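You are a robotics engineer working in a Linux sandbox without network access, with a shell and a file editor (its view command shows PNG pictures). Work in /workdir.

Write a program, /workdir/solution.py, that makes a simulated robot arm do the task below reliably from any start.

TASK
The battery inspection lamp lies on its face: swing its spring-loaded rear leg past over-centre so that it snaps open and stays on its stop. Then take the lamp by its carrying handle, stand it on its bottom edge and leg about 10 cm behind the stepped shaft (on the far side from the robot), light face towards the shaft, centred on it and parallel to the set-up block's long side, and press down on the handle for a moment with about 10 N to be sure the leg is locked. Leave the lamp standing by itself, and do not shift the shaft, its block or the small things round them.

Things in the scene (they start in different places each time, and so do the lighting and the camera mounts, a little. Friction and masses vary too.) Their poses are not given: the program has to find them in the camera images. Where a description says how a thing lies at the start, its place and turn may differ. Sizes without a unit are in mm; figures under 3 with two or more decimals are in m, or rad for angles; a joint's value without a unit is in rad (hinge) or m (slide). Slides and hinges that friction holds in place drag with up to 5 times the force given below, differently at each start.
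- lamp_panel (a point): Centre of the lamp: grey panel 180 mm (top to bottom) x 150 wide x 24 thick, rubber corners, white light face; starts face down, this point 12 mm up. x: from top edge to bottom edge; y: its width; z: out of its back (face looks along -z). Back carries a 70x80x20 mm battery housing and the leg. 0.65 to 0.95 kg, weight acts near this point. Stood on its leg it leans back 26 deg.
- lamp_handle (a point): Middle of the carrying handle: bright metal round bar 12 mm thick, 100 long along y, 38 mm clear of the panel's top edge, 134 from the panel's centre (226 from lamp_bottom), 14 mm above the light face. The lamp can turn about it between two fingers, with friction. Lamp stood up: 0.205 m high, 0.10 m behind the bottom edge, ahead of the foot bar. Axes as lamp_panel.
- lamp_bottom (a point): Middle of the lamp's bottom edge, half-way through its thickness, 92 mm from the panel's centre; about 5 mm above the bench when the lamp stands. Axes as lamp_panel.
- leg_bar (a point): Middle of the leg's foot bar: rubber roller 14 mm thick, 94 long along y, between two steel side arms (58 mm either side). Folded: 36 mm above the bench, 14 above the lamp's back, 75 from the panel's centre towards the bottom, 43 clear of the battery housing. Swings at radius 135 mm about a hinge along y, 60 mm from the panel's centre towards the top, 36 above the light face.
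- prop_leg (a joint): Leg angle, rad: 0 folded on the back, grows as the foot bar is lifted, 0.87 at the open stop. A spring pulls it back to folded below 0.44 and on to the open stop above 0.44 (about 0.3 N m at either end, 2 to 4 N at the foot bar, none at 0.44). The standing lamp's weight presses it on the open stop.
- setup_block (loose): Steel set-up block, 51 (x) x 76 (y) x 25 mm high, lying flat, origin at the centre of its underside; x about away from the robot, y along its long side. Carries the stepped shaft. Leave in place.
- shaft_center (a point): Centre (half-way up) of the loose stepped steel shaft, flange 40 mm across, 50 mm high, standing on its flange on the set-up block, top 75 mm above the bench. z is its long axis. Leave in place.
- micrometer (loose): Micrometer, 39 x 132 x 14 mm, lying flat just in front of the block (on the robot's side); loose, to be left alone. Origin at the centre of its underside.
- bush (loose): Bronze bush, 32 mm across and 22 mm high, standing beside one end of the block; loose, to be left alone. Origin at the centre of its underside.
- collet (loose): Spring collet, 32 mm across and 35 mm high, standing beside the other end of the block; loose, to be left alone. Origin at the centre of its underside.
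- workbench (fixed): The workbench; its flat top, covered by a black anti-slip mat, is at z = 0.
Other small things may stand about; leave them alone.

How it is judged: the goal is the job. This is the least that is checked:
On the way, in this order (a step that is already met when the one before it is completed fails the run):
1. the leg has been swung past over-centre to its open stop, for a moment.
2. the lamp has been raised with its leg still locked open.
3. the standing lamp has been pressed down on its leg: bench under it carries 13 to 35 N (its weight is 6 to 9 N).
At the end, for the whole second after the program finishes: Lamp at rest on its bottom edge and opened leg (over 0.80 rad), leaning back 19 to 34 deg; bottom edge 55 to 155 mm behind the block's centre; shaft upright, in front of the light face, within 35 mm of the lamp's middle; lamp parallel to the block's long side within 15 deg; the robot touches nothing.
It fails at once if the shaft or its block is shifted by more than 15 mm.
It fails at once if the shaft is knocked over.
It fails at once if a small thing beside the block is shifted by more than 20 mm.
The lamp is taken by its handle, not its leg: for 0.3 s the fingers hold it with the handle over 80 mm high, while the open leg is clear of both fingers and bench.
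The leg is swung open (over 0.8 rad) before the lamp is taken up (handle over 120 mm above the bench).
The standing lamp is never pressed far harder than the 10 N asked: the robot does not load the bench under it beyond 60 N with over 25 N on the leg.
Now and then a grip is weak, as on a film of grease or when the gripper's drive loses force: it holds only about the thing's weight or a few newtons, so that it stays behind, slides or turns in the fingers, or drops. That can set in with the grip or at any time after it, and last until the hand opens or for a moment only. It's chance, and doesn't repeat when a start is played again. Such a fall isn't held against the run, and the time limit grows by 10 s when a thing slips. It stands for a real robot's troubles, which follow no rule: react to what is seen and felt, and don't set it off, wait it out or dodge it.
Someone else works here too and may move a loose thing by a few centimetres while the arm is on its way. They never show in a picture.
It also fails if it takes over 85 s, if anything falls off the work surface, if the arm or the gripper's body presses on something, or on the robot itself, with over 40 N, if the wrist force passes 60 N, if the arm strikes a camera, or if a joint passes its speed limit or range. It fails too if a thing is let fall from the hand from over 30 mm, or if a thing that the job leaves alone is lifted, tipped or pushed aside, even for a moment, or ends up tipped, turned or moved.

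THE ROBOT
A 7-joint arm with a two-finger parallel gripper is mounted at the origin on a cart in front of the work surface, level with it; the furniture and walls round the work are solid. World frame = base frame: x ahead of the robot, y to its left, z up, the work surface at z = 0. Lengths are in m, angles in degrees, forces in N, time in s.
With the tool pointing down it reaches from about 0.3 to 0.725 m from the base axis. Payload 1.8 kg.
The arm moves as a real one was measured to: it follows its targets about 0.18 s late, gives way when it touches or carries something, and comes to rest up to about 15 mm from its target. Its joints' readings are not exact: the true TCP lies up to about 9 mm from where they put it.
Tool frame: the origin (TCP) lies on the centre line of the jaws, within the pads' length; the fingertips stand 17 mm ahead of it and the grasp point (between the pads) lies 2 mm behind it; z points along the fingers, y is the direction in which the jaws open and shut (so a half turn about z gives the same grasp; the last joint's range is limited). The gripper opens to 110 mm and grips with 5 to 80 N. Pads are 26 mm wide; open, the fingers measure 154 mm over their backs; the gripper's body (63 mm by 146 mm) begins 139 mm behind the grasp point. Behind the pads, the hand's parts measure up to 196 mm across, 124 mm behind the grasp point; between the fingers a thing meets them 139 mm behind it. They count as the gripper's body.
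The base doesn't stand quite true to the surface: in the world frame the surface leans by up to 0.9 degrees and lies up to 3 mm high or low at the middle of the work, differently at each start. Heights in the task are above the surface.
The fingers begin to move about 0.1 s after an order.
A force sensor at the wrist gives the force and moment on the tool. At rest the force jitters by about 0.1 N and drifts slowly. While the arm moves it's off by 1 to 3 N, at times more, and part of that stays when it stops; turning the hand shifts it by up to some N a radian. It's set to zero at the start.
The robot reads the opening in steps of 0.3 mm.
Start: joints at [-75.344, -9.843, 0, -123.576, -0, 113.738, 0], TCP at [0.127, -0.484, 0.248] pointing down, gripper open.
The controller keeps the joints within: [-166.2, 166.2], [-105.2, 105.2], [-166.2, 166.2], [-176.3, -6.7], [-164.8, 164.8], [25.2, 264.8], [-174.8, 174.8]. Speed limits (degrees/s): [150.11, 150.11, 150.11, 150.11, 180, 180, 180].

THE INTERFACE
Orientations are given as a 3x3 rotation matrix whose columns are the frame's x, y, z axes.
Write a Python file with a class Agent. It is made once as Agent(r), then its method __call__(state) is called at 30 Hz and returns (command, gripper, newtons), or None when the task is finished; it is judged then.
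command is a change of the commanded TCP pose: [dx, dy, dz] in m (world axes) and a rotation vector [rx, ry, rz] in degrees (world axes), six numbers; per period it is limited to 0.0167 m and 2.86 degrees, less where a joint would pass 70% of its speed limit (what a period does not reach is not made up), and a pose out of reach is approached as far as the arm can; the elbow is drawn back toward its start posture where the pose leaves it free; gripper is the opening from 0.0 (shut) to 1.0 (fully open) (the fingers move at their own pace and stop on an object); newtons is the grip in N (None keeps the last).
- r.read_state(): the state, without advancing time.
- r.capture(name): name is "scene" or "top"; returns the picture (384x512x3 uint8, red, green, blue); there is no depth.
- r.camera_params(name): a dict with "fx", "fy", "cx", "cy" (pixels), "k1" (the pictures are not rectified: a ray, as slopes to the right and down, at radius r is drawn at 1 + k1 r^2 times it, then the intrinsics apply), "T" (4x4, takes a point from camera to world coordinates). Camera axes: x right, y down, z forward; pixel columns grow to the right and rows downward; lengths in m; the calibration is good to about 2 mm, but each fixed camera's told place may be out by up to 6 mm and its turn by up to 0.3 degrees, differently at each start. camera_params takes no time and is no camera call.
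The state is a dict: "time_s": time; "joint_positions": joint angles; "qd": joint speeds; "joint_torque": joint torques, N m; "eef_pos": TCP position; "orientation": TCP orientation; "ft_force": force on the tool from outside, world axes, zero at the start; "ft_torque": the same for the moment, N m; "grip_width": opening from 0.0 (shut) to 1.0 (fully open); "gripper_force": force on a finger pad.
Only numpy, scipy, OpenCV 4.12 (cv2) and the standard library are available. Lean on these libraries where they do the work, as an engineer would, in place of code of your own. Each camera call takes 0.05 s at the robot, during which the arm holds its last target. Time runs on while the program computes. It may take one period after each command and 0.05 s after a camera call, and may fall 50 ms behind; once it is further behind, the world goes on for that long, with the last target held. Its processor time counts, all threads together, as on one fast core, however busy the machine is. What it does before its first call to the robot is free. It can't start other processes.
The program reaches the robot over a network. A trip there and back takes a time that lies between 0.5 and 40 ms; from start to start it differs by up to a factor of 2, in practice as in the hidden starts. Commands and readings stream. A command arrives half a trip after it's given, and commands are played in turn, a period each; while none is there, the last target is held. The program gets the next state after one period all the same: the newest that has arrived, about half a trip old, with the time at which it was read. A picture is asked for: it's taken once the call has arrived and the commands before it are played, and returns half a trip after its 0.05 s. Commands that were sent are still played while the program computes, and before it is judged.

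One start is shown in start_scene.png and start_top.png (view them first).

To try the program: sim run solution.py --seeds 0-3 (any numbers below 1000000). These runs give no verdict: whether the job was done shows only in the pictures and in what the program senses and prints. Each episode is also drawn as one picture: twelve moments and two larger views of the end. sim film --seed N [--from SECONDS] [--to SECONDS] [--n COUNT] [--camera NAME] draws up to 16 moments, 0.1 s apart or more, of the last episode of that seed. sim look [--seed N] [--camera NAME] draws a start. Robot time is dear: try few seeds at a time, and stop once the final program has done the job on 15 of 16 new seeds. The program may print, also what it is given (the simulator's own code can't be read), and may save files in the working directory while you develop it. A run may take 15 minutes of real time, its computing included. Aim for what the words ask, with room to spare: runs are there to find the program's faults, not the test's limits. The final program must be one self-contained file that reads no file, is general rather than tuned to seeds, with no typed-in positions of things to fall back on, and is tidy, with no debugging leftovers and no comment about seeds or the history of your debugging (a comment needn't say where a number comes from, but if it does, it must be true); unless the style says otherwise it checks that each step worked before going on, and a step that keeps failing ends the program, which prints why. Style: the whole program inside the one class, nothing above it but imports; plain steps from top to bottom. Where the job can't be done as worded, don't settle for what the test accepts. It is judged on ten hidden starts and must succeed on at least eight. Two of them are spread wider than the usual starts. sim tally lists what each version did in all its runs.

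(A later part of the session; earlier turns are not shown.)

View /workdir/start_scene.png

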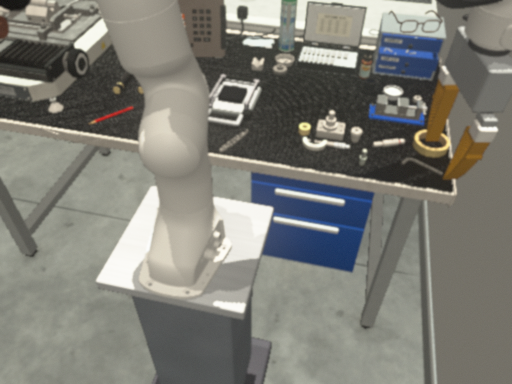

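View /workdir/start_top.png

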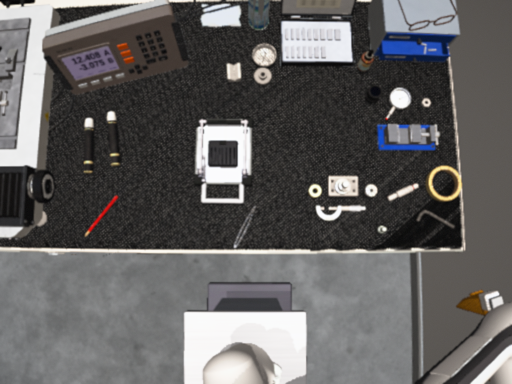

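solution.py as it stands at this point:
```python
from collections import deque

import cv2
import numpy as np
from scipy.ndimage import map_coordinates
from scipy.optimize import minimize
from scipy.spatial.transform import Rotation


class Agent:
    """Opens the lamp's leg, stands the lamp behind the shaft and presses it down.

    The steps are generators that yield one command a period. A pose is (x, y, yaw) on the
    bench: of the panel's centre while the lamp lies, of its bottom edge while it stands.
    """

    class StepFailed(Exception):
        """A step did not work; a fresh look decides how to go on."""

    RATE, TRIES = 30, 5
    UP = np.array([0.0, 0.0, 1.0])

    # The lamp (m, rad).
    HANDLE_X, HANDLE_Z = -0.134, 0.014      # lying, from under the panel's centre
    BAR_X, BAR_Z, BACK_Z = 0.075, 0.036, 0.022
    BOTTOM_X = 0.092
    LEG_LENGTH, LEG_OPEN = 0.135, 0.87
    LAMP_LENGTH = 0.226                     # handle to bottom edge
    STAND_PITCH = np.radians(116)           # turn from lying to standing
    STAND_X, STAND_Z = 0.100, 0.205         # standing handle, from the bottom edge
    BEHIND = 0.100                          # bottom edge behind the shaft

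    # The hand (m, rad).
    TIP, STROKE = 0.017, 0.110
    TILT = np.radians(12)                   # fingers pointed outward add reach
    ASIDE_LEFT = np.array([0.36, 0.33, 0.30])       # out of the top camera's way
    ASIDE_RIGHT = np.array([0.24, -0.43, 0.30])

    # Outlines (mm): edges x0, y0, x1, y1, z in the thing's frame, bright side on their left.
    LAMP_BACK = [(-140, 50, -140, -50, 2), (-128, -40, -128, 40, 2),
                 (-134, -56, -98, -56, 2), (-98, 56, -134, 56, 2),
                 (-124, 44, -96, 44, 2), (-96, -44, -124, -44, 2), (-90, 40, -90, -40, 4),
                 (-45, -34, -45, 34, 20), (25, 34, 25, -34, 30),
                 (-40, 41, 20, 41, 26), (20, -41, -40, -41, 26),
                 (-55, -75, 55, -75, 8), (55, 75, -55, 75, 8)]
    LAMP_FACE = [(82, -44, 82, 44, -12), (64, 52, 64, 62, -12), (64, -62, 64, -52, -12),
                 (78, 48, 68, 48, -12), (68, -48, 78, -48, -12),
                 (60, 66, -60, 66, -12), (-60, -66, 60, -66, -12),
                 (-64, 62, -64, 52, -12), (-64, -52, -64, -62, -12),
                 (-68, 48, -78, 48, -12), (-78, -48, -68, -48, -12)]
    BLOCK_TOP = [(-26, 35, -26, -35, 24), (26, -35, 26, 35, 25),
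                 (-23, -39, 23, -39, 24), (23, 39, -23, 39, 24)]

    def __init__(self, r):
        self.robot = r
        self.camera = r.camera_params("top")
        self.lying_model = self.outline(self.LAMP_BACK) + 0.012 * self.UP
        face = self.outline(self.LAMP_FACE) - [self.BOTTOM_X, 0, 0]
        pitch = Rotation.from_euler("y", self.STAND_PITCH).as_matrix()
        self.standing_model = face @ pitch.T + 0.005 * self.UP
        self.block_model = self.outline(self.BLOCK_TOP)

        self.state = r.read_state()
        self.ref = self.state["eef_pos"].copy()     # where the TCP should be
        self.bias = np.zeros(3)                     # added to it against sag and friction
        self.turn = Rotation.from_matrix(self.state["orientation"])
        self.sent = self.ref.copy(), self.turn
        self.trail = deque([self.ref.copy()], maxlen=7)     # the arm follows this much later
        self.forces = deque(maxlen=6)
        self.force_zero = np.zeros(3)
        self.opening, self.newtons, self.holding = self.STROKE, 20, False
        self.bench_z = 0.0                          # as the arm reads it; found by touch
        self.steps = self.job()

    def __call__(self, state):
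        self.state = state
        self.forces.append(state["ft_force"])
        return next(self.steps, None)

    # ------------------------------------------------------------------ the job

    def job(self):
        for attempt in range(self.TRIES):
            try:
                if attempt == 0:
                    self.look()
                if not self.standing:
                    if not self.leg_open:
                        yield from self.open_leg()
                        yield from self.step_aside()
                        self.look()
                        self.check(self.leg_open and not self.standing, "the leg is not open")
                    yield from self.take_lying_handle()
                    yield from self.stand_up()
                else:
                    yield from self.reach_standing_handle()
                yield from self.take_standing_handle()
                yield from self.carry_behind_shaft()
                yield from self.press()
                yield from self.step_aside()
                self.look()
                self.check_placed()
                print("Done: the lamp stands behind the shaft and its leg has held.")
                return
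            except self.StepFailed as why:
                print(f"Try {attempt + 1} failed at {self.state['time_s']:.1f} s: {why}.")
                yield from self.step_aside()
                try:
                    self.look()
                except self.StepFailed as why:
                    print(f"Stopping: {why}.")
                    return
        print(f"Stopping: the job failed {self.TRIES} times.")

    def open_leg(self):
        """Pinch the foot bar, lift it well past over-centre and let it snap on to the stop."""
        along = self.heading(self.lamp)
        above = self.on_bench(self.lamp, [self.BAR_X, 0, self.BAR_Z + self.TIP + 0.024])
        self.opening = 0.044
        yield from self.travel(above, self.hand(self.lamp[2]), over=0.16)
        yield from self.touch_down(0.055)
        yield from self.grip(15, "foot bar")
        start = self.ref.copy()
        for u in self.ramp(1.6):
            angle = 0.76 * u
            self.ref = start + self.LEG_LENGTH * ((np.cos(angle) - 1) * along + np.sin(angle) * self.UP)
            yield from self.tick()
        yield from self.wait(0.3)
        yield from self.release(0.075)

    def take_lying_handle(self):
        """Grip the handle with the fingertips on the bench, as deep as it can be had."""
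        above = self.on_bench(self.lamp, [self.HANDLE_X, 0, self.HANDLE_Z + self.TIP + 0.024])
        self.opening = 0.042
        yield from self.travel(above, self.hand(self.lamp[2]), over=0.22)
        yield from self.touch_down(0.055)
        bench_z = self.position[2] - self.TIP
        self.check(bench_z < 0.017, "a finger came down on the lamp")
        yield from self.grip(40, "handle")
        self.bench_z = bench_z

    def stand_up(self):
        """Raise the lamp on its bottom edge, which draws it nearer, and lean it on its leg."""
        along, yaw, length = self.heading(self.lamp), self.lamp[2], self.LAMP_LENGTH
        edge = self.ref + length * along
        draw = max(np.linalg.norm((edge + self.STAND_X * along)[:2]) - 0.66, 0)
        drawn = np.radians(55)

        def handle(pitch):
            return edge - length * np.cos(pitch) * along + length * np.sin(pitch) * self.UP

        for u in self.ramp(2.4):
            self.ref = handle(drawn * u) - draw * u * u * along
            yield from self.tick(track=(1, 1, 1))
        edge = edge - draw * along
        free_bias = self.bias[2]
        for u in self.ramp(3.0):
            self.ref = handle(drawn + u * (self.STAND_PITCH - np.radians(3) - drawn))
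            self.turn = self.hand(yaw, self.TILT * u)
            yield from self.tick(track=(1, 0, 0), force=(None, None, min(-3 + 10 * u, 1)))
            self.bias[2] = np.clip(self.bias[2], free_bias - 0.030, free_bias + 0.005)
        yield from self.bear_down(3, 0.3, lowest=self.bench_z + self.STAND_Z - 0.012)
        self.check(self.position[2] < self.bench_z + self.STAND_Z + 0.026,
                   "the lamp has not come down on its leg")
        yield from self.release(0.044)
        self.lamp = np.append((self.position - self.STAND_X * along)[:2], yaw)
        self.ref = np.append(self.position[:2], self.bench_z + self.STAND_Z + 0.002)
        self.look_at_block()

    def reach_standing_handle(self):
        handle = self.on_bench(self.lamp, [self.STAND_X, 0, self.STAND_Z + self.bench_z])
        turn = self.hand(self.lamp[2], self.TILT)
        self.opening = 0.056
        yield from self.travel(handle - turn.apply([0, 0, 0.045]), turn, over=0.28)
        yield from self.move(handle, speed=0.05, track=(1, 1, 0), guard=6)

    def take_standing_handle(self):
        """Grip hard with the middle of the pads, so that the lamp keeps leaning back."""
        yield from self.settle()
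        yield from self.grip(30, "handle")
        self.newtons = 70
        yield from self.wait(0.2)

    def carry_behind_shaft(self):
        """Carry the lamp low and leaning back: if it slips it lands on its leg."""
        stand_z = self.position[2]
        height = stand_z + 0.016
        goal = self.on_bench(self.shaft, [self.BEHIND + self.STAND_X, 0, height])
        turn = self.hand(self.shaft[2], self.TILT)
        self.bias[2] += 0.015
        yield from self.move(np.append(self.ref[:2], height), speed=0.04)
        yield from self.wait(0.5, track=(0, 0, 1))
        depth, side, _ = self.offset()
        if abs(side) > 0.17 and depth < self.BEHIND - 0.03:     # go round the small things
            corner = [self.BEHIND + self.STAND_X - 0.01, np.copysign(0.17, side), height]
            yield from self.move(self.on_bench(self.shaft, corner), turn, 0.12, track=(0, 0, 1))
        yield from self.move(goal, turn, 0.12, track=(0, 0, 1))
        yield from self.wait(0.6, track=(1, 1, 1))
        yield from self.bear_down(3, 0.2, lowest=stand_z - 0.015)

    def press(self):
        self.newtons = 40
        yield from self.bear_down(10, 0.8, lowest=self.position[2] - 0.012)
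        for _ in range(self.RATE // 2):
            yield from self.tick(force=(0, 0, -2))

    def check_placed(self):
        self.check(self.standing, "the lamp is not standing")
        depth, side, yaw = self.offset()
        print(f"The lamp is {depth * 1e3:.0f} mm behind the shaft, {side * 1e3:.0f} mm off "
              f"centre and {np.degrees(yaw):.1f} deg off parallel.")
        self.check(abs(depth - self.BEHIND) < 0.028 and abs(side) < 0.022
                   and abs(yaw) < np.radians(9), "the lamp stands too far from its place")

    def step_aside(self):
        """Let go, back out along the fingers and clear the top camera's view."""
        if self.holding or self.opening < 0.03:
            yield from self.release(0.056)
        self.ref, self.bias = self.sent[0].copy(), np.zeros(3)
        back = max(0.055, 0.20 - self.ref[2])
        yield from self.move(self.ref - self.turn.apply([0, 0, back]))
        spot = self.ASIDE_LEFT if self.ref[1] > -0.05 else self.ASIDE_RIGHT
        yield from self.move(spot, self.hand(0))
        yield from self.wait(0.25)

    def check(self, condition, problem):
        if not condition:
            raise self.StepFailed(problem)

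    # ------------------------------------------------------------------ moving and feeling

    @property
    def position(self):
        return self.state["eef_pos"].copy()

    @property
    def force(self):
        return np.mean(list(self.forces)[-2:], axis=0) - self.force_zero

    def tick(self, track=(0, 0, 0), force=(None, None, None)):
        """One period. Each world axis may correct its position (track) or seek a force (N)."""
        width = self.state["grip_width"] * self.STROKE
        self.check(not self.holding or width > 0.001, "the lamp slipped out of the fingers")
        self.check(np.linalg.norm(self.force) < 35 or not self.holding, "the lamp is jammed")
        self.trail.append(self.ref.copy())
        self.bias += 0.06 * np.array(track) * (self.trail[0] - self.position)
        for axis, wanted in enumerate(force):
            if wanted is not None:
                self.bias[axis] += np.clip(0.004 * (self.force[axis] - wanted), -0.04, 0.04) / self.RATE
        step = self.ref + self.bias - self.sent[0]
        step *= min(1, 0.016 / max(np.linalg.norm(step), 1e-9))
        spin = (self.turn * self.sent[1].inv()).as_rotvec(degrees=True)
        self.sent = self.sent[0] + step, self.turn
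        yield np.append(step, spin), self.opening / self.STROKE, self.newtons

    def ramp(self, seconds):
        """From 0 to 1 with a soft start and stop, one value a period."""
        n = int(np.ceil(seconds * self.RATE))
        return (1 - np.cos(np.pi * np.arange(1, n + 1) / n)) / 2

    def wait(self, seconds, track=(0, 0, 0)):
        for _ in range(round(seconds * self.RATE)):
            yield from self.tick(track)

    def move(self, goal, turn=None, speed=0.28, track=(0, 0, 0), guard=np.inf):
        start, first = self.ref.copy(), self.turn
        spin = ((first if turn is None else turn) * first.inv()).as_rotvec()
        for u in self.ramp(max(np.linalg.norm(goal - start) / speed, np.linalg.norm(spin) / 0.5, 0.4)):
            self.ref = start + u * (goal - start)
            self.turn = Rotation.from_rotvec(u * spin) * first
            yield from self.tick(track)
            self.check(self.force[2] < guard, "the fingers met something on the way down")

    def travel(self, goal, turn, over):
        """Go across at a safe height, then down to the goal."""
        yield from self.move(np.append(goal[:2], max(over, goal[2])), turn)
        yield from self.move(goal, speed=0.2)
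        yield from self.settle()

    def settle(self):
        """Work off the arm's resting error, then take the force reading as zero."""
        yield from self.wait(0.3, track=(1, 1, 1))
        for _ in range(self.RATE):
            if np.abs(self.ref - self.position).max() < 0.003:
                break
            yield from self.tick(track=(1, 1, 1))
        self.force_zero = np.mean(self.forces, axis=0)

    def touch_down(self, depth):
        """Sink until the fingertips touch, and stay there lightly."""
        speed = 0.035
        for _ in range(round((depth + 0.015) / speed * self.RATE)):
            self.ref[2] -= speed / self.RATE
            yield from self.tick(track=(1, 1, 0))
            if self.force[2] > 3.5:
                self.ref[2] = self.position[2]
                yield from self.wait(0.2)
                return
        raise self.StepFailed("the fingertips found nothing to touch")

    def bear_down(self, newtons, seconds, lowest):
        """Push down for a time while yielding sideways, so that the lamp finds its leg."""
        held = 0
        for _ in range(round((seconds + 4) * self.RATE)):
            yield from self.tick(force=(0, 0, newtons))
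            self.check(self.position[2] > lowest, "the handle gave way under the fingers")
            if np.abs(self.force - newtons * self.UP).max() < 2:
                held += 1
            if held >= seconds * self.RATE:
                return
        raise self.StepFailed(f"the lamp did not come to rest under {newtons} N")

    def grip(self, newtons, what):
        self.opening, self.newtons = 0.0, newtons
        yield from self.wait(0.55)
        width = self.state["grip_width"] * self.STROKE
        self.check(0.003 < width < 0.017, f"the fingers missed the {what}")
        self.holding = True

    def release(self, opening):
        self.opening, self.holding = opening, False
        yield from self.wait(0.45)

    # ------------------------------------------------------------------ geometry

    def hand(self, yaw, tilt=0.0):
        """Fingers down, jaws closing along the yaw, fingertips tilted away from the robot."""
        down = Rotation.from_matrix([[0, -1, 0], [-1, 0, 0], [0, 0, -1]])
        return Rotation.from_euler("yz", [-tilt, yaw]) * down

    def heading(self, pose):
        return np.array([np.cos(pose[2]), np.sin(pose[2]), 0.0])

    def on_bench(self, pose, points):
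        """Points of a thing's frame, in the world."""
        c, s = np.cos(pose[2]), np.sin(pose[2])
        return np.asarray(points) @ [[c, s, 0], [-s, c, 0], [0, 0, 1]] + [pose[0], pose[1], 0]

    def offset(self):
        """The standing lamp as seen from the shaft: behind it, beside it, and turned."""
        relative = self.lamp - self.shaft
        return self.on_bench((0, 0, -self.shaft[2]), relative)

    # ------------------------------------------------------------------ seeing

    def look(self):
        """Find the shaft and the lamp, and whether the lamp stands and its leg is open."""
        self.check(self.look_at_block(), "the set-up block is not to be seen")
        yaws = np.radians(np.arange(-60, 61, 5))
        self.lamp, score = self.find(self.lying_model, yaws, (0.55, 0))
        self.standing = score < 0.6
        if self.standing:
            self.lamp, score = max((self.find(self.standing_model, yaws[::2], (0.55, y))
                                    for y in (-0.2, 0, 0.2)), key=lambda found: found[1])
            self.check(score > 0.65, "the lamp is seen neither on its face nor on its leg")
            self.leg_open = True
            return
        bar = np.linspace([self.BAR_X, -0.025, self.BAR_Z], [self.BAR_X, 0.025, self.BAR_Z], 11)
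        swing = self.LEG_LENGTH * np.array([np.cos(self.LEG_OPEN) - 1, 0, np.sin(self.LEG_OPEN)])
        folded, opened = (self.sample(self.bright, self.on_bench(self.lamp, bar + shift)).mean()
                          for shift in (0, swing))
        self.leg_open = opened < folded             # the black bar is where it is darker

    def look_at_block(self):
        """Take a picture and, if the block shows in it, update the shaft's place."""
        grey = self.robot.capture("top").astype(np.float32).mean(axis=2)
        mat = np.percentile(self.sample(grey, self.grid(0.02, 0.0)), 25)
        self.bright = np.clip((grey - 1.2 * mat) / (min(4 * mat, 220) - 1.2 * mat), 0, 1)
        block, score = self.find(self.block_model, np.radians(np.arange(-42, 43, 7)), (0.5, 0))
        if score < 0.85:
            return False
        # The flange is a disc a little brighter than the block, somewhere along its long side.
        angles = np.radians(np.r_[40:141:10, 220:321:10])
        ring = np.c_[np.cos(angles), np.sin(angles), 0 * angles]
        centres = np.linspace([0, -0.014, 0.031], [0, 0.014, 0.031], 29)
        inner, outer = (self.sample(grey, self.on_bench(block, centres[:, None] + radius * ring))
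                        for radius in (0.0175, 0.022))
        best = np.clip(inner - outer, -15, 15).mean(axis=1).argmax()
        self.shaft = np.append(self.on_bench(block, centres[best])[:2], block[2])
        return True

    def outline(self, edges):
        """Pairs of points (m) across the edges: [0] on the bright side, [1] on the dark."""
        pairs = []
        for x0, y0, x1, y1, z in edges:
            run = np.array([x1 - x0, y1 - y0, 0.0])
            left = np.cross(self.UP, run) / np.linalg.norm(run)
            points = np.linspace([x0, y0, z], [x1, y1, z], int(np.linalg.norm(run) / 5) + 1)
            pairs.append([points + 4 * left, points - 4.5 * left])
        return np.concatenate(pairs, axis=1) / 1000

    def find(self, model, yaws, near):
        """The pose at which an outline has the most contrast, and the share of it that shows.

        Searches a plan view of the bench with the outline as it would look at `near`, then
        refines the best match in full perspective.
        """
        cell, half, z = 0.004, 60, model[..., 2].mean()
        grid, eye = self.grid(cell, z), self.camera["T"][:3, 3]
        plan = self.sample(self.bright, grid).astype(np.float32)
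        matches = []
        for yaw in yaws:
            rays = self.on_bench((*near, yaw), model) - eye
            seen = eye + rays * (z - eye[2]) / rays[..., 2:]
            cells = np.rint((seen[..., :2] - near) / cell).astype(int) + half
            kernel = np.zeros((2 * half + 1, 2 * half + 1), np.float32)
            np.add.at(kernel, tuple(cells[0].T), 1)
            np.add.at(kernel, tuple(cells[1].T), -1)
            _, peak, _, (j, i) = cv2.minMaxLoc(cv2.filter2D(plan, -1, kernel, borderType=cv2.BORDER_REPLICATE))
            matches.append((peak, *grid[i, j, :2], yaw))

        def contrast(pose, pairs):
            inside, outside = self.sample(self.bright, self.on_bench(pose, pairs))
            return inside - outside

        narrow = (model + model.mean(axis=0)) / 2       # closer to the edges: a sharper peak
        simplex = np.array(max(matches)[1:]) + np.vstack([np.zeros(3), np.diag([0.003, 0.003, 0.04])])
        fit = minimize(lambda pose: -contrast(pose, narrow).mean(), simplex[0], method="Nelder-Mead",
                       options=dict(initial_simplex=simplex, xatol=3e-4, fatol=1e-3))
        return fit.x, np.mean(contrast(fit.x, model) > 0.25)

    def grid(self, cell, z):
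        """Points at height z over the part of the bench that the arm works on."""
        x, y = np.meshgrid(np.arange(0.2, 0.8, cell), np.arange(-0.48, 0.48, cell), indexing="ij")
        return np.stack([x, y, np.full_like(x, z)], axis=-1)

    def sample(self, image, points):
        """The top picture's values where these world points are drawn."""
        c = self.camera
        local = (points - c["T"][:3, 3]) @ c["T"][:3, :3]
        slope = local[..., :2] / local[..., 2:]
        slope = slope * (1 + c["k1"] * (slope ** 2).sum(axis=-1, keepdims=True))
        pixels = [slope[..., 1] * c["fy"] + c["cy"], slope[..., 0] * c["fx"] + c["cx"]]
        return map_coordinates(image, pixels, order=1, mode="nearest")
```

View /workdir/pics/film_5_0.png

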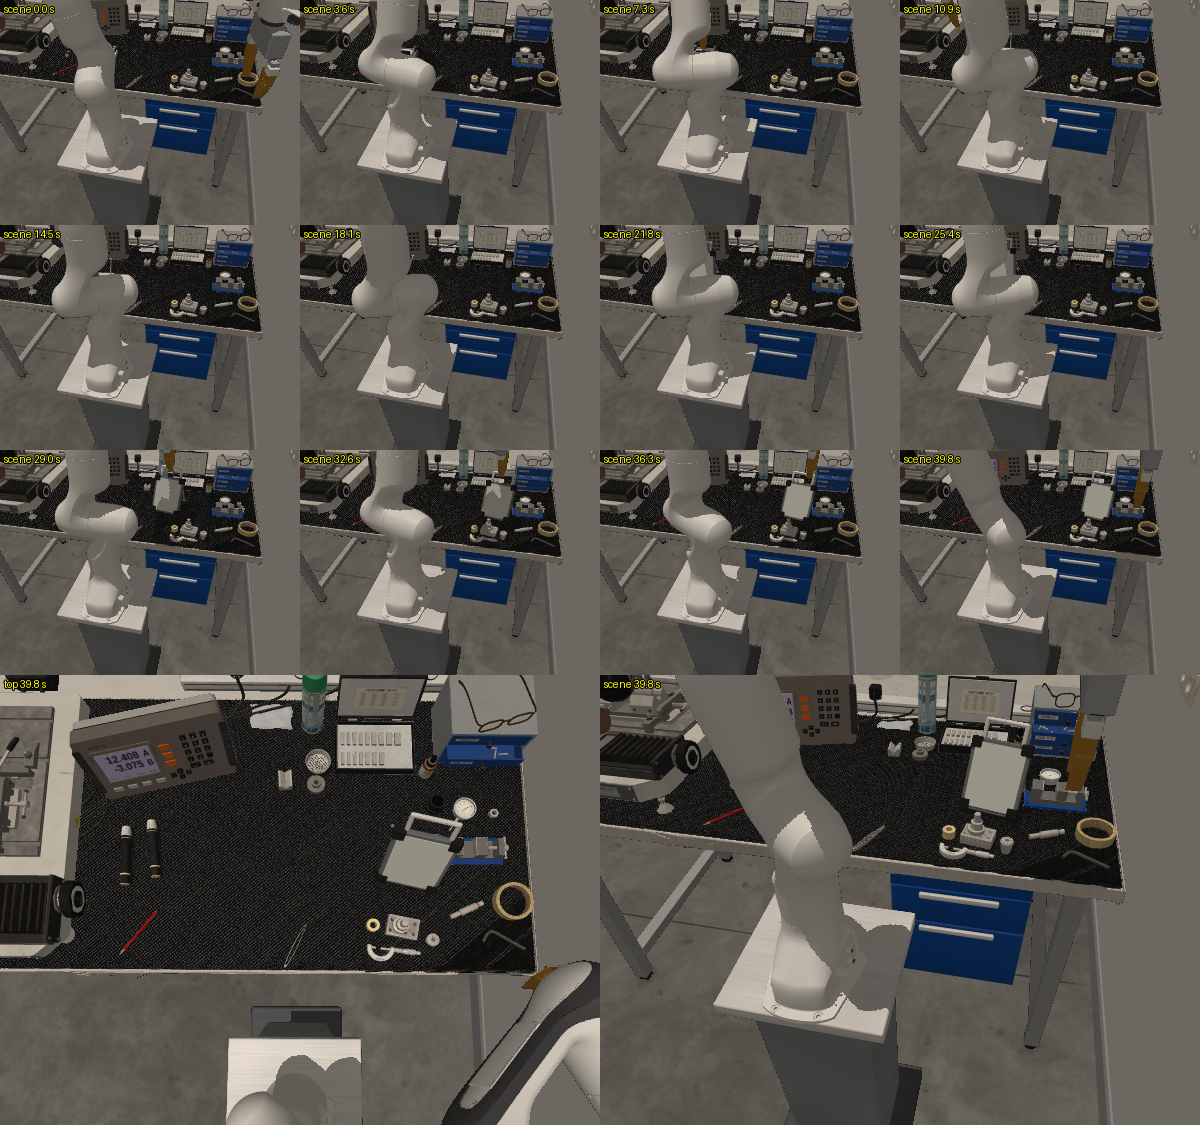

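```bash
cd /workdir; python3 - <<'E'
s=open('solution.py').read()
s=s.replace("self.newtons = 70","self.newtons = 80")
s=s.replace('''        self.newtons = 40
        yield from self.bear_down(10, 0.8, lowest=self.position[2] - 0.012)
        for _ in range(self.RATE // 2):
            yield from self.tick(force=(0, 0, -2))
''','''        """With a fresh grip and a fresh force zero, press the handle down with 10 N."""
        yield from self.release(0.040)
        self.force_zero = np.mean(self.forces, axis=0)
        yield from self.grip(40, "handle")
        yield from self.bear_down(10, 0.8, lowest=self.position[2] - 0.012)
        for _ in range(round(0.6 * self.RATE)):
            yield from self.tick(force=(0, 0, -2))
''')
s=s.replace('''        yield from self.wait(0.5, track=(0, 0, 1))
''','''        yield from self.wait(0.5, track=(0, 0, 1))
        self.load = -self.force[2]
        self.check(self.load > 3, "the lamp stayed behind on the bench")
''')
s=s.replace('''        yield from self.wait(0.6, track=(1, 1, 1))
        yield from self.bear_down''','''        yield from self.wait(0.6, track=(1, 1, 1))
        self.load = 0
        yield from self.bear_down''')
s=s.replace('''        self.trail.append(self.ref.copy())
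''','''        if self.load:
            carried = self.force_zero[2] - np.mean(self.forces, axis=0)[2]
            self.check(carried > self.load / 2, "the lamp has sunk on to the bench")
        self.trail.append(self.ref.copy())
''')
s=s.replace("self.opening, self.holding = opening, False","self.opening, self.holding, self.load = opening, False, 0")
s=s.replace("        self.bench_z = 0.0  ","        self.load = 0                               # the lamp's weight while it is carried\n        self.bench_z = 0.0  ")
open('solution.py','w').write(s)
E
cat solution.py devtail.py > dev.py; sim run dev.py --seeds 1-4 | grep -v -e step_aside/wait -e open_leg/wait -e "find 50"
```

```text
seed 1: ran (40.15 s, 2.33 s of it while the program computed)
  peaks (forces smoothed over 0.04 s; joint_speed as a share of its limit): {'wrist_N': 12.35, 'joint_speed': 0.35}
  printed:
       find 183 [ 0.506 -0.203 -0.033] 1.0
      0.0 open_leg/travel                        [ 127. -484.  249.] b [0. 0. 0.] F [0. 0. 0.] w 110.1
      4.1 open_leg/touch_down                    [ 581. -208.   76.] b [ 2. -0.  4.] F [-0.1 -0.  -0.1] w 44.1
      5.9 open_leg/grip                          [ 582. -205.   40.] b [2. 2. 4.] F [-0.  -0.   0.6] w 44.1
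      6.4 open_leg/tick                          [ 583. -205.   41.] b [2. 2. 4.] F [ 0.8 -0.2  0.7] w 11.3
      8.3 open_leg/release                       [ 551. -204.  133.] b [2. 2. 4.] F [-0.6  1.  -0.1] w 11.3
      8.8 step_aside/move                        [ 550. -207.  133.] b [0. 0. 0.] F [-0.1 -0.3  0.1] w 74.8
       find 183 [ 0.503 -0.202 -0.03 ] 0.99
     10.9 take_lying_handle/travel               [ 242. -429.  296.] b [0. 0. 0.] F [-0.5 -0.2  0.4] w 75.0
     14.7 take_lying_handle/touch_down           [ 369. -198.   52.] b [ 3. -3.  4.] F [ 0.1 -0.1  0. ] w 42.0
     16.4 take_lying_handle/grip                 [ 371. -199.   20.] b [-1. -2.  4.] F [-0.3 -0.3  1.3] w 42.0
     16.9 stand_up/tick                          [ 372. -199.   21.] b [-1. -2.  4.] F [ 1.1 -0.9 -0.2] w 8.3
     22.3 stand_up/bear_down                     [ 622. -206.  223.] b [21. -5. -3.] F [-0.2  1.6  1.2] w 8.3
     22.6 stand_up/release                       [ 623. -206.  222.] b [20. -3. -5.] F [-1.   1.7  1.4] w 8.3
     23.1 take_standing_handle/settle            [ 628. -208.  222.] b [19. -3. -4.] F [-0.6  0.1  0.5] w 43.8
     24.5 take_standing_handle/grip              [ 635. -211.  210.] b [5. 2. 5.] F [ 0.4  0.3 -0.1] w 44.1
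     25.1 take_standing_handle/wait              [ 635. -210.  211.] b [5. 2. 5.] F [ 1.2 -0.2 -1.4] w 8.5
     25.3 carry_behind_shaft/move                [ 635. -210.  211.] b [ 5.  2. 20.] F [ 1.1 -0.4 -1.4] w 7.0
     25.7 carry_behind_shaft/wait                [ 627. -209.  216.] b [ 5.  2. 20.] F [-0.3  0.  -8.9] w 7.0
     26.2 carry_behind_shaft/move                [ 627. -208.  226.] b [ 5.  2. 24.] F [-0.3 -0.2 -8.5] w 7.0
     30.0 carry_behind_shaft/wait                [609. 235. 225.] b [ 5.  2. 19.] F [ 1.1  1.4 -8.7] w 7.0
     30.6 carry_behind_shaft/bear_down           [618. 241. 227.] b [12.  1. 19.] F [ 0.7 -0.  -8.3] w 7.0
     32.0 press/release                          [625. 244. 211.] b [ 12.   3. -19.] F [-1.7  0.1  1.8] w 7.0
     32.5 press/grip                             [628. 244. 210.] b [ 12.   3. -19.] F [-0.   0.2 -0.1] w 40.0
     33.0 press/bear_down                        [628. 244. 209.] b [ 12.   3. -20.] F [-1.1 -0.1  1.4] w 8.3
     34.9 press/tick                             [627. 244. 209.] b [ -3.  -2. -36.] F [-0.5 -0.2  9.5] w 8.3
     35.5 step_aside/release                     [627. 244. 209.] b [ -3.  -2. -19.] F [0.7 0.3 2.4] w 8.3
     36.0 step_aside/move                        [624. 242. 207.] b [0. 0. 0.] F [ 0.  -0.1  0.4] w 55.9
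       find 183 [0.479 0.248 0.427] 0.32
       find 92 [ 0.776 -0.016  0.214] 0.34
       find 92 [0.52  0.235 0.164] 1.0
       find 92 [0.52  0.235 0.164] 1.0
    The lamp is 101 mm behind the shaft, 10 mm off centre and -0.6 deg off parallel.
    Done: the lamp stands behind the shaft and its leg has held.
     37.6                                        [367. 332. 304.] b [0. 0. 0.] F [-0.2  0.5  0.4] w 55.9
    saved 3
seed 2: stopped at 105.01 s: out of time (105.01 s, 6.69 s of it while the program computed)
  peaks (forces smoothed over 0.04 s; joint_speed as a share of its limit): {'wrist_N': 11.52, 'joint_speed': 0.43}; upsets: ['lamp was moved 19 mm at 4.4 s']
  printed:
       find 183 [ 0.584  0.22  -0.239] 1.0
      0.0 open_leg/travel                        [ 127. -484.  249.] b [0. 0. 0.] F [0. 0. 0.] w 110.1
      5.2 open_leg/touch_down                    [658. 203.  74.] b [2. 3. 3.] F [-0.1  0.1  0.2] w 44.1
      6.9 open_leg/grip                          [660. 203.  43.] b [-3.  4.  3.] F [ 1.1 -0.1  0.7] w 44.1
      7.4 open_leg/tick                          [663. 201.  43.] b [-3.  4.  3.] F [ 2.9 -0.4  0. ] w 11.6
      9.3 open_leg/release                       [629. 208. 137.] b [-3.  4.  3.] F [ 0.6 -1.9  0.5] w 11.6
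      9.8 step_aside/move                        [625. 215. 137.] b [0. 0. 0.] F [-0.1  0.2  0.3] w 74.5
       find 183 [ 0.589  0.214 -0.232] 0.98
     11.6 take_lying_handle/travel               [366. 332. 305.] b [0. 0. 0.] F [-0.4  0.5  0.4] w 75.0
     14.3 take_lying_handle/touch_down           [459. 246.  52.] b [2. 1. 4.] F [ 0.2  0.2 -0.2] w 42.0
     16.0 take_lying_handle/grip                 [460. 246.  21.] b [ 1. -1.  4.] F [-0.5 -0.5  1.4] w 42.0
     16.5 stand_up/tick                          [459. 246.  21.] b [ 1. -1.  4.] F [ 0.1 -0.   0.9] w 8.3
     21.9 stand_up/bear_down                     [638. 204. 226.] b [22.  4.  1.] F [-0.8 -2.9  1.6] w 8.3
     23.7 stand_up/release                       [642. 199. 224.] b [ 9. -8. -5.] F [-1.8 -0.5  3.2] w 8.3
     24.2 take_standing_handle/settle            [644. 199. 222.] b [ 8. -8. -4.] F [0.1 0.  0.6] w 43.8
     25.2 take_standing_handle/grip              [646. 196. 208.] b [ 3. -3. -2.] F [ 0.1 -0.1  0.2] w 44.1
     25.8 take_standing_handle/wait              [645. 198. 208.] b [ 3. -3. -2.] F [-1.  -0.5  1. ] w 7.0
     26.0 carry_behind_shaft/move                [645. 198. 208.] b [ 3. -3. 13.] F [-1.6 -0.7  2.6] w 2.6
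     26.4 carry_behind_shaft/wait                [643. 198. 209.] b [ 3. -3. 13.] F [-0.5  0.2 -7.1] w 2.6
     26.9 carry_behind_shaft/move                [640. 197. 217.] b [ 3. -3. 22.] F [-0.5 -0.2 -8.2] w 2.8
     30.4 carry_behind_shaft/wait                [ 605. -211.  224.] b [ 4. -3. 21.] F [-0.3 -1.3 -8.9] w 2.8
     31.0 carry_behind_shaft/bear_down           [ 615. -216.  223.] b [15. -2. 20.] F [-0.1  0.1 -8.6] w 2.8
     32.6 press/release                          [ 634. -217.  212.] b [ 19.  -0. -18.] F [ 1.2 -0.3  1.6] w 2.8
     33.1 press/grip                             [ 636. -217.  208.] b [ 19.  -0. -18.] F [0.2 0.1 0.3] w 40.0
     33.6 press/bear_down                        [ 642. -218.  213.] b [ 19.  -0. -19.] F [0.4 0.2 2.3] w 6.4
     36.0 press/tick                             [ 657. -221.  205.] b [ 32.  -2. -42.] F [ 0.1  0.  10. ] w 5.9
     36.6 step_aside/release                     [ 656. -221.  206.] b [ 33.  -3. -24.] F [ 1.4 -0.8  2.6] w 5.9
     37.1 step_aside/move                        [ 648. -217.  200.] b [0. 0. 0.] F [-1.4  0.8  0.1] w 55.7
       find 183 [ 0.693 -0.24  -0.174] 0.32
       find 92 [ 0.562 -0.201 -0.201] 1.0
       find 92 [ 0.562 -0.201 -0.201] 1.0
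       find 92 [ 0.776 -0.003 -0.352] 0.3
    The lamp is 142 mm behind the shaft, 7 mm off centre and -2.1 deg off parallel.
    Try 1 failed at 39.4 s: the lamp stands too far from its place.
     39.4 step_aside/move                        [ 245. -433.  299.] b [0. 0. 0.] F [-1.7  0.1  0. ] w 55.9
       find 183 [ 0.693 -0.24  -0.174] 0.32
       find 92 [ 0.562 -0.201 -0.201] 1.0
       find 92 [ 0.564 -0.192 -0.194] 0.54
       find 92 [ 0.776 -0.003 -0.352] 0.3
     41.4 reach_standing_handle/travel           [ 240. -428.  302.] b [0. 0. 0.] F [-1.6  0.5 -1.5] w 55.9
     44.5 reach_standing_handle/move             [ 649. -216.  252.] b [ 2. -3. -3.] F [ 0.  -0.2  0.1] w 55.9
     45.4 take_standing_handle/settle            [ 660. -221.  214.] b [ 4. -4. -3.] F [-0.2  0.   0.1] w 55.9
     45.7 take_standing_handle/grip              [ 662. -222.  207.] b [ 3. -4. -2.] F [0.  0.1 0.2] w 55.9
     46.3 take_standing_handle/wait              [ 662. -222.  206.] b [ 3. -4. -2.] F [ 0.1  0.2 -0.2] w 7.0
     46.5 carry_behind_shaft/move                [ 662. -222.  206.] b [ 3. -4. 13.] F [ 0.2  0.3 -1.1] w 2.6
     46.9 carry_behind_shaft/wait                [ 659. -222.  208.] b [ 3. -4. 13.] F [-0.9  0.2 -7.2] w 2.6
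     47.4 carry_behind_shaft/move                [ 655. -222.  216.] b [ 3. -4. 22.] F [-0.4  0.1 -8.4] w 2.6
     47.8 carry_behind_shaft/wait                [ 648. -224.  222.] b [ 2. -3. 24.] F [ 0.8  0.3 -8.6] w 2.6
     48.4 carry_behind_shaft/bear_down           [ 610. -218.  223.] b [-2.  1. 20.] F [-0.2  0.6 -8.7] w 2.6
     50.0 press/release                          [ 622. -218.  217.] b [  3.   3. -12.] F [ 1.3 -0.5  1.2] w 2.6
     50.5 press/grip                             [ 623. -218.  214.] b [  3.   3. -12.] F [ 0.2  0.2 -0.1] w 40.0
     51.0 press/bear_down                        [ 627. -219.  217.] b [  3.   3. -14.] F [0.5 0.4 1.4] w 5.9
     54.8 press/tick                             [ 655. -224.  206.] b [ 28.  -1. -39.] F [-0.3  0.2 10.5] w 5.9
     55.4 step_aside/release                     [ 652. -223.  207.] b [ 30.  -2. -21.] F [ 1.4 -0.8  2.8] w 5.9
     55.9 step_aside/move                        [ 644. -220.  201.] b [0. 0. 0.] F [-1.3  0.9 -0. ] w 55.7
       find 183 [ 0.691 -0.244 -0.18 ] 0.32
       find 92 [ 0.561 -0.205 -0.198] 1.0
       find 92 [ 0.561 -0.205 -0.198] 1.0
       find 92 [ 0.775 -0.003 -0.365] 0.3
    The lamp is 141 mm behind the shaft, 3 mm off centre and -1.9 deg off parallel.
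    Try 2 failed at 58.2 s: the lamp stands too far from its place.
     58.2 step_aside/move                        [ 245. -432.  298.] b [0. 0. 0.] F [-1.6  0.8 -0.6] w 55.9
       find 183 [ 0.693 -0.238 -0.206] 0.3
       find 92 [ 0.561 -0.205 -0.198] 1.0
       find 92 [ 0.561 -0.205 -0.198] 1.0
       find 92 [ 0.775 -0.003 -0.365] 0.3
     59.9 reach_standing_handle/travel           [ 240. -428.  302.] b [0. 0. 0.] F [-1.4  0.2 -1.6] w 55.9
     63.0 reach_standing_handle/move             [ 648. -220.  252.] b [ 2. -3. -3.] F [-0.4  0.4  0.2] w 55.9
     63.9 take_standing_handle/settle            [ 659. -224.  214.] b [ 4. -4. -3.] F [-0.2 -0.2  0.2] w 55.9
     64.2 take_standing_handle/grip              [ 661. -225.  207.] b [ 3. -4. -2.] F [-0.1  0.1  0.3] w 55.9
     64.7 take_standing_handle/wait              [ 660. -226.  206.] b [ 3. -4. -2.] F [ 0.   0.3 -0.1] w 7.0
     64.9 carry_behind_shaft/move                [ 660. -226.  206.] b [ 3. -4. 13.] F [ 0.5  0.4 -1. ] w 2.6
     65.3 carry_behind_shaft/wait                [ 658. -226.  208.] b [ 3. -4. 13.] F [-0.9  0.5 -7.4] w 2.6
     65.8 carry_behind_shaft/move                [ 654. -226.  216.] b [ 3. -4. 22.] F [-0.4  0.5 -8.1] w 2.6
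     66.2 carry_behind_shaft/wait                [ 647. -226.  222.] b [ 2. -3. 24.] F [ 1.4 -0.1 -9.3] w 2.6
     66.8 carry_behind_shaft/bear_down           [ 610. -218.  223.] b [-2.  2. 20.] F [-0.5  0.9 -8.7] w 2.6
     68.3 press/release                          [ 622. -217.  218.] b [  2.   3. -10.] F [ 1.7 -0.1  1.2] w 2.6
     68.7 press/grip                             [ 621. -217.  215.] b [  2.   3. -10.] F [ 0.   0.1 -0.1] w 40.0
     69.3 press/bear_down                        [ 626. -218.  218.] b [  2.   3. -12.] F [ 0.6 -0.1  1.1] w 5.9
     73.3 press/tick                             [ 655. -223.  206.] b [ 31.  -2. -38.] F [ 0.2 -0.1 10. ] w 5.9
     73.9 step_aside/release                     [ 654. -223.  208.] b [ 33.  -3. -20.] F [ 1.2 -1.1  3.5] w 5.9
     74.4 step_aside/move                        [ 646. -221.  202.] b [0. 0. 0.] F [-1.4  0.4 -0.1] w 55.7
       find 183 [ 0.693 -0.244 -0.167] 0.33
       find 92 [ 0.561 -0.204 -0.207] 0.99
       find 92 [ 0.561 -0.204 -0.207] 0.99
       find 92 [ 0.776 -0.003 -0.372] 0.32
    The lamp is 141 mm behind the shaft, 4 mm off centre and -2.4 deg off parallel.
    Try 3 failed at 76.7 s: the lamp stands too far from its place.
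     76.7 step_aside/move                        [ 245. -433.  299.] b [0. 0. 0.] F [-1.8 -0.2  0.6] w 55.9
       find 183 [ 0.693 -0.244 -0.167] 0.33
       find 92 [ 0.561 -0.204 -0.206] 0.99
       find 92 [ 0.561 -0.204 -0.207] 0.99
       find 92 [ 0.776 -0.003 -0.351] 0.3
     78.5 reach_standing_handle/travel           [ 240. -428.  302.] b [0. 0. 0.] F [-0.9  0.6 -1.9] w 55.9
     81.6 reach_standing_handle/move             [ 648. -220.  252.] b [ 2. -3. -3.] F [ 0.1 -0.1 -0.3] w 55.9
     82.5 take_standing_handle/settle            [ 660. -225.  214.] b [ 4. -4. -3.] F [-1.1 -0.9 -0.1] w 55.9
     82.8 take_standing_handle/grip              [ 661. -225.  207.] b [ 3. -4. -2.] F [-0.   0.   0.2] w 55.9
     83.3 take_standing_handle/wait              [ 661. -226.  206.] b [ 3. -4. -2.] F [-0.2  0.3 -0.1] w 7.0
     83.5 carry_behind_shaft/move                [ 661. -226.  206.] b [ 3. -4. 13.] F [ 0.4  0.5 -1.4] w 2.6
     83.9 carry_behind_shaft/wait                [ 659. -226.  207.] b [ 3. -4. 13.] F [-0.1 -0.2 -6.9] w 2.3
     84.4 carry_behind_shaft/move                [ 655. -226.  215.] b [ 3. -4. 22.] F [-0.7  0.7 -8.6] w 2.6
     84.8 carry_behind_shaft/wait                [ 647. -226.  222.] b [ 2. -3. 24.] F [ 1.5  0.2 -9.8] w 2.3
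     85.4 carry_behind_shaft/bear_down           [ 610. -218.  223.] b [-2.  2. 20.] F [-0.8  0.1 -8.8] w 2.1
     87.1 press/release                          [ 622. -218.  218.] b [  3.   2. -12.] F [1.2 0.1 1.5] w 2.3
     87.6 press/grip                             [ 623. -218.  214.] b [  3.   2. -12.] F [ 0.1 -0.   0. ] w 40.0
     88.1 press/bear_down                        [ 627. -219.  217.] b [  3.   2. -13.] F [0.9 0.1 1.7] w 5.9
     91.9 press/tick                             [ 656. -224.  206.] b [ 31.  -2. -39.] F [-0.1  0.  10.1] w 5.9
     92.5 step_aside/release                     [ 654. -224.  207.] b [ 33.  -3. -21.] F [ 1.5 -1.   2.5] w 5.9
     92.9 step_aside/move                        [ 647. -221.  201.] b [0. 0. 0.] F [-1.2  0.4 -0.3] w 55.7
       find 183 [ 0.693 -0.243 -0.177] 0.33
       find 92 [ 0.561 -0.203 -0.208] 0.98
       find 92 [ 0.561 -0.203 -0.208] 0.98
       find 92 [ 0.776 -0.003 -0.352] 0.3
    The lamp is 141 mm behind the shaft, 4 mm off centre and -2.5 deg off parallel.
    Try 4 failed at 95.2 s: the lamp stands too far from its place.
     95.2 step_aside/move                        [ 245. -433.  299.] b [0. 0. 0.] F [-1.8  0.3 -0.2] w 55.9
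       find 183 [ 0.693 -0.243 -0.177] 0.33
       find 92 [ 0.561 -0.203 -0.208] 0.98
       find 92 [ 0.561 -0.203 -0.208] 0.98
       find 92 [ 0.776 -0.003 -0.352] 0.3
     97.0 reach_standing_handle/travel           [ 240. -428.  302.] b [0. 0. 0.] F [-0.9  0.6 -2. ] w 55.9
    100.1 reach_standing_handle/move             [ 648. -219.  252.] b [ 2. -3. -3.] F [-0.   0.   0.4] w 55.9
    101.0 take_standing_handle/settle            [ 660. -224.  214.] b [ 4. -4. -3.] F [-0.4  0.4  0.1] w 55.9
    101.3 take_standing_handle/grip              [ 661. -225.  207.] b [ 3. -4. -2.] F [-0.  -0.1  0.3] w 55.9
    101.9 take_standing_handle/wait              [ 661. -225.  206.] b [ 3. -4. -2.] F [-0.   0.1  0.3] w 7.0
    102.1 carry_behind_shaft/move                [ 661. -226.  206.] b [ 3. -4. 13.] F [ 0.2  0.  -1.1] w 2.6
    102.5 carry_behind_shaft/wait                [ 659. -225.  207.] b [ 3. -4. 13.] F [-0.1 -0.1 -7.5] w 2.3
    103.0 carry_behind_shaft/move                [ 655. -225.  216.] b [ 3. -4. 22.] F [-0.6  0.2 -8. ] w 2.6
    103.4 carry_behind_shaft/wait                [ 647. -226.  222.] b [ 2. -3. 24.] F [ 1.8 -0.  -9.2] w 2.1
    104.0 carry_behind_shaft/bear_down           [ 610. -218.  223.] b [-2.  1. 20.] F [-0.  -0.1 -8.6] w 2.1
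seed 3: ran (40.51 s, 2.27 s of it while the program computed)
  peaks (forces smoothed over 0.04 s; joint_speed as a share of its limit): {'wrist_N': 10.51, 'joint_speed': 0.36}; upsets: ['lamp was moved 25 mm at 2.8 s']
  printed:
       find 183 [ 0.591 -0.127 -0.168] 1.0
      0.0 open_leg/travel                        [ 127. -484.  249.] b [0. 0. 0.] F [0. 0. 0.] w 110.1
      5.3 open_leg/touch_down                    [ 665. -142.   76.] b [3. 0. 3.] F [-0.   0.  -0.1] w 44.1
      7.0 open_leg/grip                          [ 665. -139.   39.] b [3. 2. 3.] F [-2.5  0.2 -0.1] w 44.1
      7.6 open_leg/tick                          [ 657. -137.   39.] b [3. 2. 3.] F [-3.4  0.7  0.2] w 11.6
      9.5 open_leg/release                       [ 632. -134.  128.] b [3. 2. 3.] F [-1.9  0.4 -1.5] w 11.3
      9.9 step_aside/move                        [ 633. -135.  132.] b [0. 0. 0.] F [-0.4 -0.1  0.5] w 74.8
       find 183 [ 0.594 -0.108 -0.18 ] 1.0
     12.4 take_lying_handle/travel               [ 243. -429.  295.] b [0. 0. 0.] F [-0.7 -0.1  0.4] w 75.0
     16.2 take_lying_handle/touch_down           [461. -84.  52.] b [ 3. -3.  4.] F [0.1 0.1 0.1] w 42.0
     18.0 take_lying_handle/grip                 [464. -84.  15.] b [ 0. -2.  4.] F [-0.1  0.2  1. ] w 42.0
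     18.6 stand_up/tick                          [463. -84.  15.] b [ 0. -2.  4.] F [0.5 0.4 1.3] w 8.3
     24.0 stand_up/bear_down                     [ 642. -114.  222.] b [20.  3.  2.] F [-0.4 -1.1  1.5] w 8.3
     24.3 stand_up/release                       [ 643. -114.  221.] b [19.  1. -0.] F [-0.7 -1.   1.2] w 8.3
     24.8 take_standing_handle/settle            [ 648. -112.  221.] b [19.  1. -0.] F [0.  0.2 0.4] w 43.8
     26.2 take_standing_handle/grip              [ 655. -113.  204.] b [ 3. -2.  4.] F [ 0.2 -0.1  0.2] w 44.1
     26.7 take_standing_handle/wait              [ 654. -113.  205.] b [ 3. -2.  4.] F [ 1.2 -0.3 -1.6] w 8.5
     26.9 carry_behind_shaft/move                [ 654. -113.  205.] b [ 3. -2. 19.] F [ 1.  -0.4 -1.5] w 7.0
     27.4 carry_behind_shaft/wait                [ 648. -112.  210.] b [ 3. -2. 19.] F [ 0.1 -0.3 -8.3] w 7.0
     27.9 carry_behind_shaft/move                [ 646. -112.  220.] b [ 3. -2. 22.] F [-0.  -0.7 -8.1] w 7.0
     30.4 carry_behind_shaft/wait                [609. 177. 222.] b [ 3. -2. 18.] F [-0.4 -0.2 -7.9] w 7.0
     31.0 carry_behind_shaft/bear_down           [608. 180. 221.] b [ 9. -1. 16.] F [-0.  -0.2 -7.6] w 7.0
     33.1 press/release                          [618. 182. 205.] b [  1.  -3. -19.] F [-1.4 -0.1  3.4] w 7.0
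     33.6 press/grip                             [616. 181. 201.] b [  1.  -3. -19.] F [ 0.2  0.1 -0. ] w 40.0
     34.1 press/bear_down                        [617. 181. 202.] b [  1.  -3. -20.] F [ 1.2  0.6 -0.9] w 8.3
     35.9 press/tick                             [618. 181. 201.] b [ -6.  -5. -38.] F [-0.4 -0.1  9.7] w 8.3
     36.5 step_aside/release                     [618. 181. 201.] b [ -5.  -5. -20.] F [0.7 0.  2.4] w 8.3
     37.0 step_aside/move                        [615. 181. 199.] b [0. 0. 0.] F [-0.   0.2  0.2] w 55.9
       find 183 [0.441 0.143 0.006] 0.38
       find 92 [ 0.78  -0.027  0.295] 0.33
       find 92 [0.515 0.176 0.058] 1.0
       find 92 [0.515 0.176 0.058] 1.0
    The lamp is 101 mm behind the shaft, -3 mm off centre and 1.5 deg off parallel.
    Done: the lamp stands behind the shaft and its leg has held.
     38.7                                        [367. 333. 302.] b [0. 0. 0.] F [-0.4  0.4  0.4] w 55.9
    saved 3
seed 4: ran (40.88 s, 1.74 s of it while the program computed)
  peaks (forces smoothed over 0.04 s; joint_speed as a share of its limit): {'wrist_N': 12.06, 'joint_speed': 0.41}
  printed:
       find 183 [ 0.566  0.166 -0.178] 1.0
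      0.0 open_leg/travel                        [ 127. -484.  249.] b [0. 0. 0.] F [0. 0. 0.] w 110.1
      5.0 open_leg/touch_down                    [642. 150.  74.] b [3. 2. 4.] F [ 0.1 -0.  -0.2] w 44.1
      6.7 open_leg/grip                          [641. 153.  42.] b [0. 3. 4.] F [-0.2 -0.3  0.3] w 44.1
      7.2 open_leg/tick                          [643. 153.  43.] b [0. 3. 4.] F [ 1.3 -0.3  0.6] w 11.6
      9.2 open_leg/release                       [612. 159. 134.] b [0. 3. 4.] F [-0.2 -1.   0.1] w 11.6
      9.6 step_aside/move                        [611. 161. 135.] b [0. 0. 0.] F [ 0.1 -0.4  0.4] w 74.8
       find 183 [ 0.561  0.167 -0.179] 0.98
     11.4 take_lying_handle/travel               [366. 333. 304.] b [0. 0. 0.] F [-0.8  0.1  0.2] w 75.0
     14.3 take_lying_handle/touch_down           [429. 191.  52.] b [2. 1. 4.] F [-0.   0.2 -0. ] w 42.0
     15.9 take_lying_handle/grip                 [430. 192.  22.] b [0. 0. 4.] F [-0.2 -0.6  0.7] w 42.0
     16.4 stand_up/tick                          [432. 192.  22.] b [-0.  0.  4.] F [ 1.  -0.   0.2] w 8.3
     21.8 stand_up/bear_down                     [642. 152. 227.] b [21.  1. -1.] F [-1.5 -1.9  0.9] w 8.3
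     23.1 stand_up/release                       [648. 146. 222.] b [ 15.  -8. -11.] F [-1.7 -1.4  2.2] w 8.3
     23.6 take_standing_handle/settle            [651. 147. 219.] b [ 14.  -8. -11.] F [-0.4 -0.  -0.7] w 43.8
     25.0 take_standing_handle/grip              [658. 149. 212.] b [-2. -3.  3.] F [ 0.3 -0.1  0. ] w 44.1
     25.6 take_standing_handle/wait              [655. 148. 212.] b [-2. -3.  3.] F [ 1.5  0.1 -0.7] w 8.5
     25.8 carry_behind_shaft/move                [655. 148. 212.] b [-2. -3. 18.] F [ 1.6  0.1 -1.6] w 7.0
     26.2 carry_behind_shaft/wait                [647. 148. 217.] b [-2. -3. 18.] F [ 0.3  0.5 -8.1] w 7.0
     26.7 carry_behind_shaft/move                [644. 146. 225.] b [-2. -3. 22.] F [ 0.1  0.4 -7.8] w 7.0
     30.0 carry_behind_shaft/wait                [ 666. -233.  227.] b [-1. -3. 18.] F [ 0.4 -1.1 -7.4] w 7.0
     30.6 carry_behind_shaft/bear_down           [ 677. -235.  228.] b [11. -0. 17.] F [ 0.3  0.4 -7.5] w 7.0
     32.2 press/release                          [ 690. -237.  212.] b [ 15.  -2. -22.] F [ 0.4 -0.7  1.7] w 7.0
     32.7 press/grip                             [ 690. -236.  207.] b [ 15.  -2. -22.] F [ 0.2  0.2 -0.1] w 40.0
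     33.2 press/bear_down                        [ 691. -236.  206.] b [ 15.  -2. -23.] F [ 1.4 -0.6 -0.5] w 8.3
     35.5 press/tick                             [ 692. -236.  206.] b [  1.   2. -41.] F [-0.5  0.   9.7] w 8.3
     36.1 step_aside/release                     [ 692. -236.  206.] b [  2.   2. -23.] F [ 0.9 -0.3  2.5] w 8.3
     36.5 step_aside/move                        [ 689. -234.  204.] b [0. 0. 0.] F [ 0.3 -0.1  0. ] w 55.9
       find 183 [ 0.715 -0.26  -0.138] 0.33
       find 92 [ 0.583 -0.219 -0.189] 1.0
       find 92 [ 0.583 -0.219 -0.189] 1.0
       find 92 [ 0.647 -0.237 -0.399] 0.33
    The lamp is 101 mm behind the shaft, 1 mm off centre and -1.1 deg off parallel.
    Done: the lamp stands behind the shaft and its leg has held.
     38.9                                        [ 246. -435.  301.] b [0. 0. 0.] F [-0.1 -0.7  0.2] w 55.9
    saved 3
seed 1 drawn, picture: /workdir/pics/film_9_1.png
seed 2 drawn, picture: /workdir/pics/film_9_2.png
seed 3 drawn, picture: /workdir/pics/film_9_3.png
seed 4 drawn, picture: /workdir/pics/film_9_4.png
4 run
```

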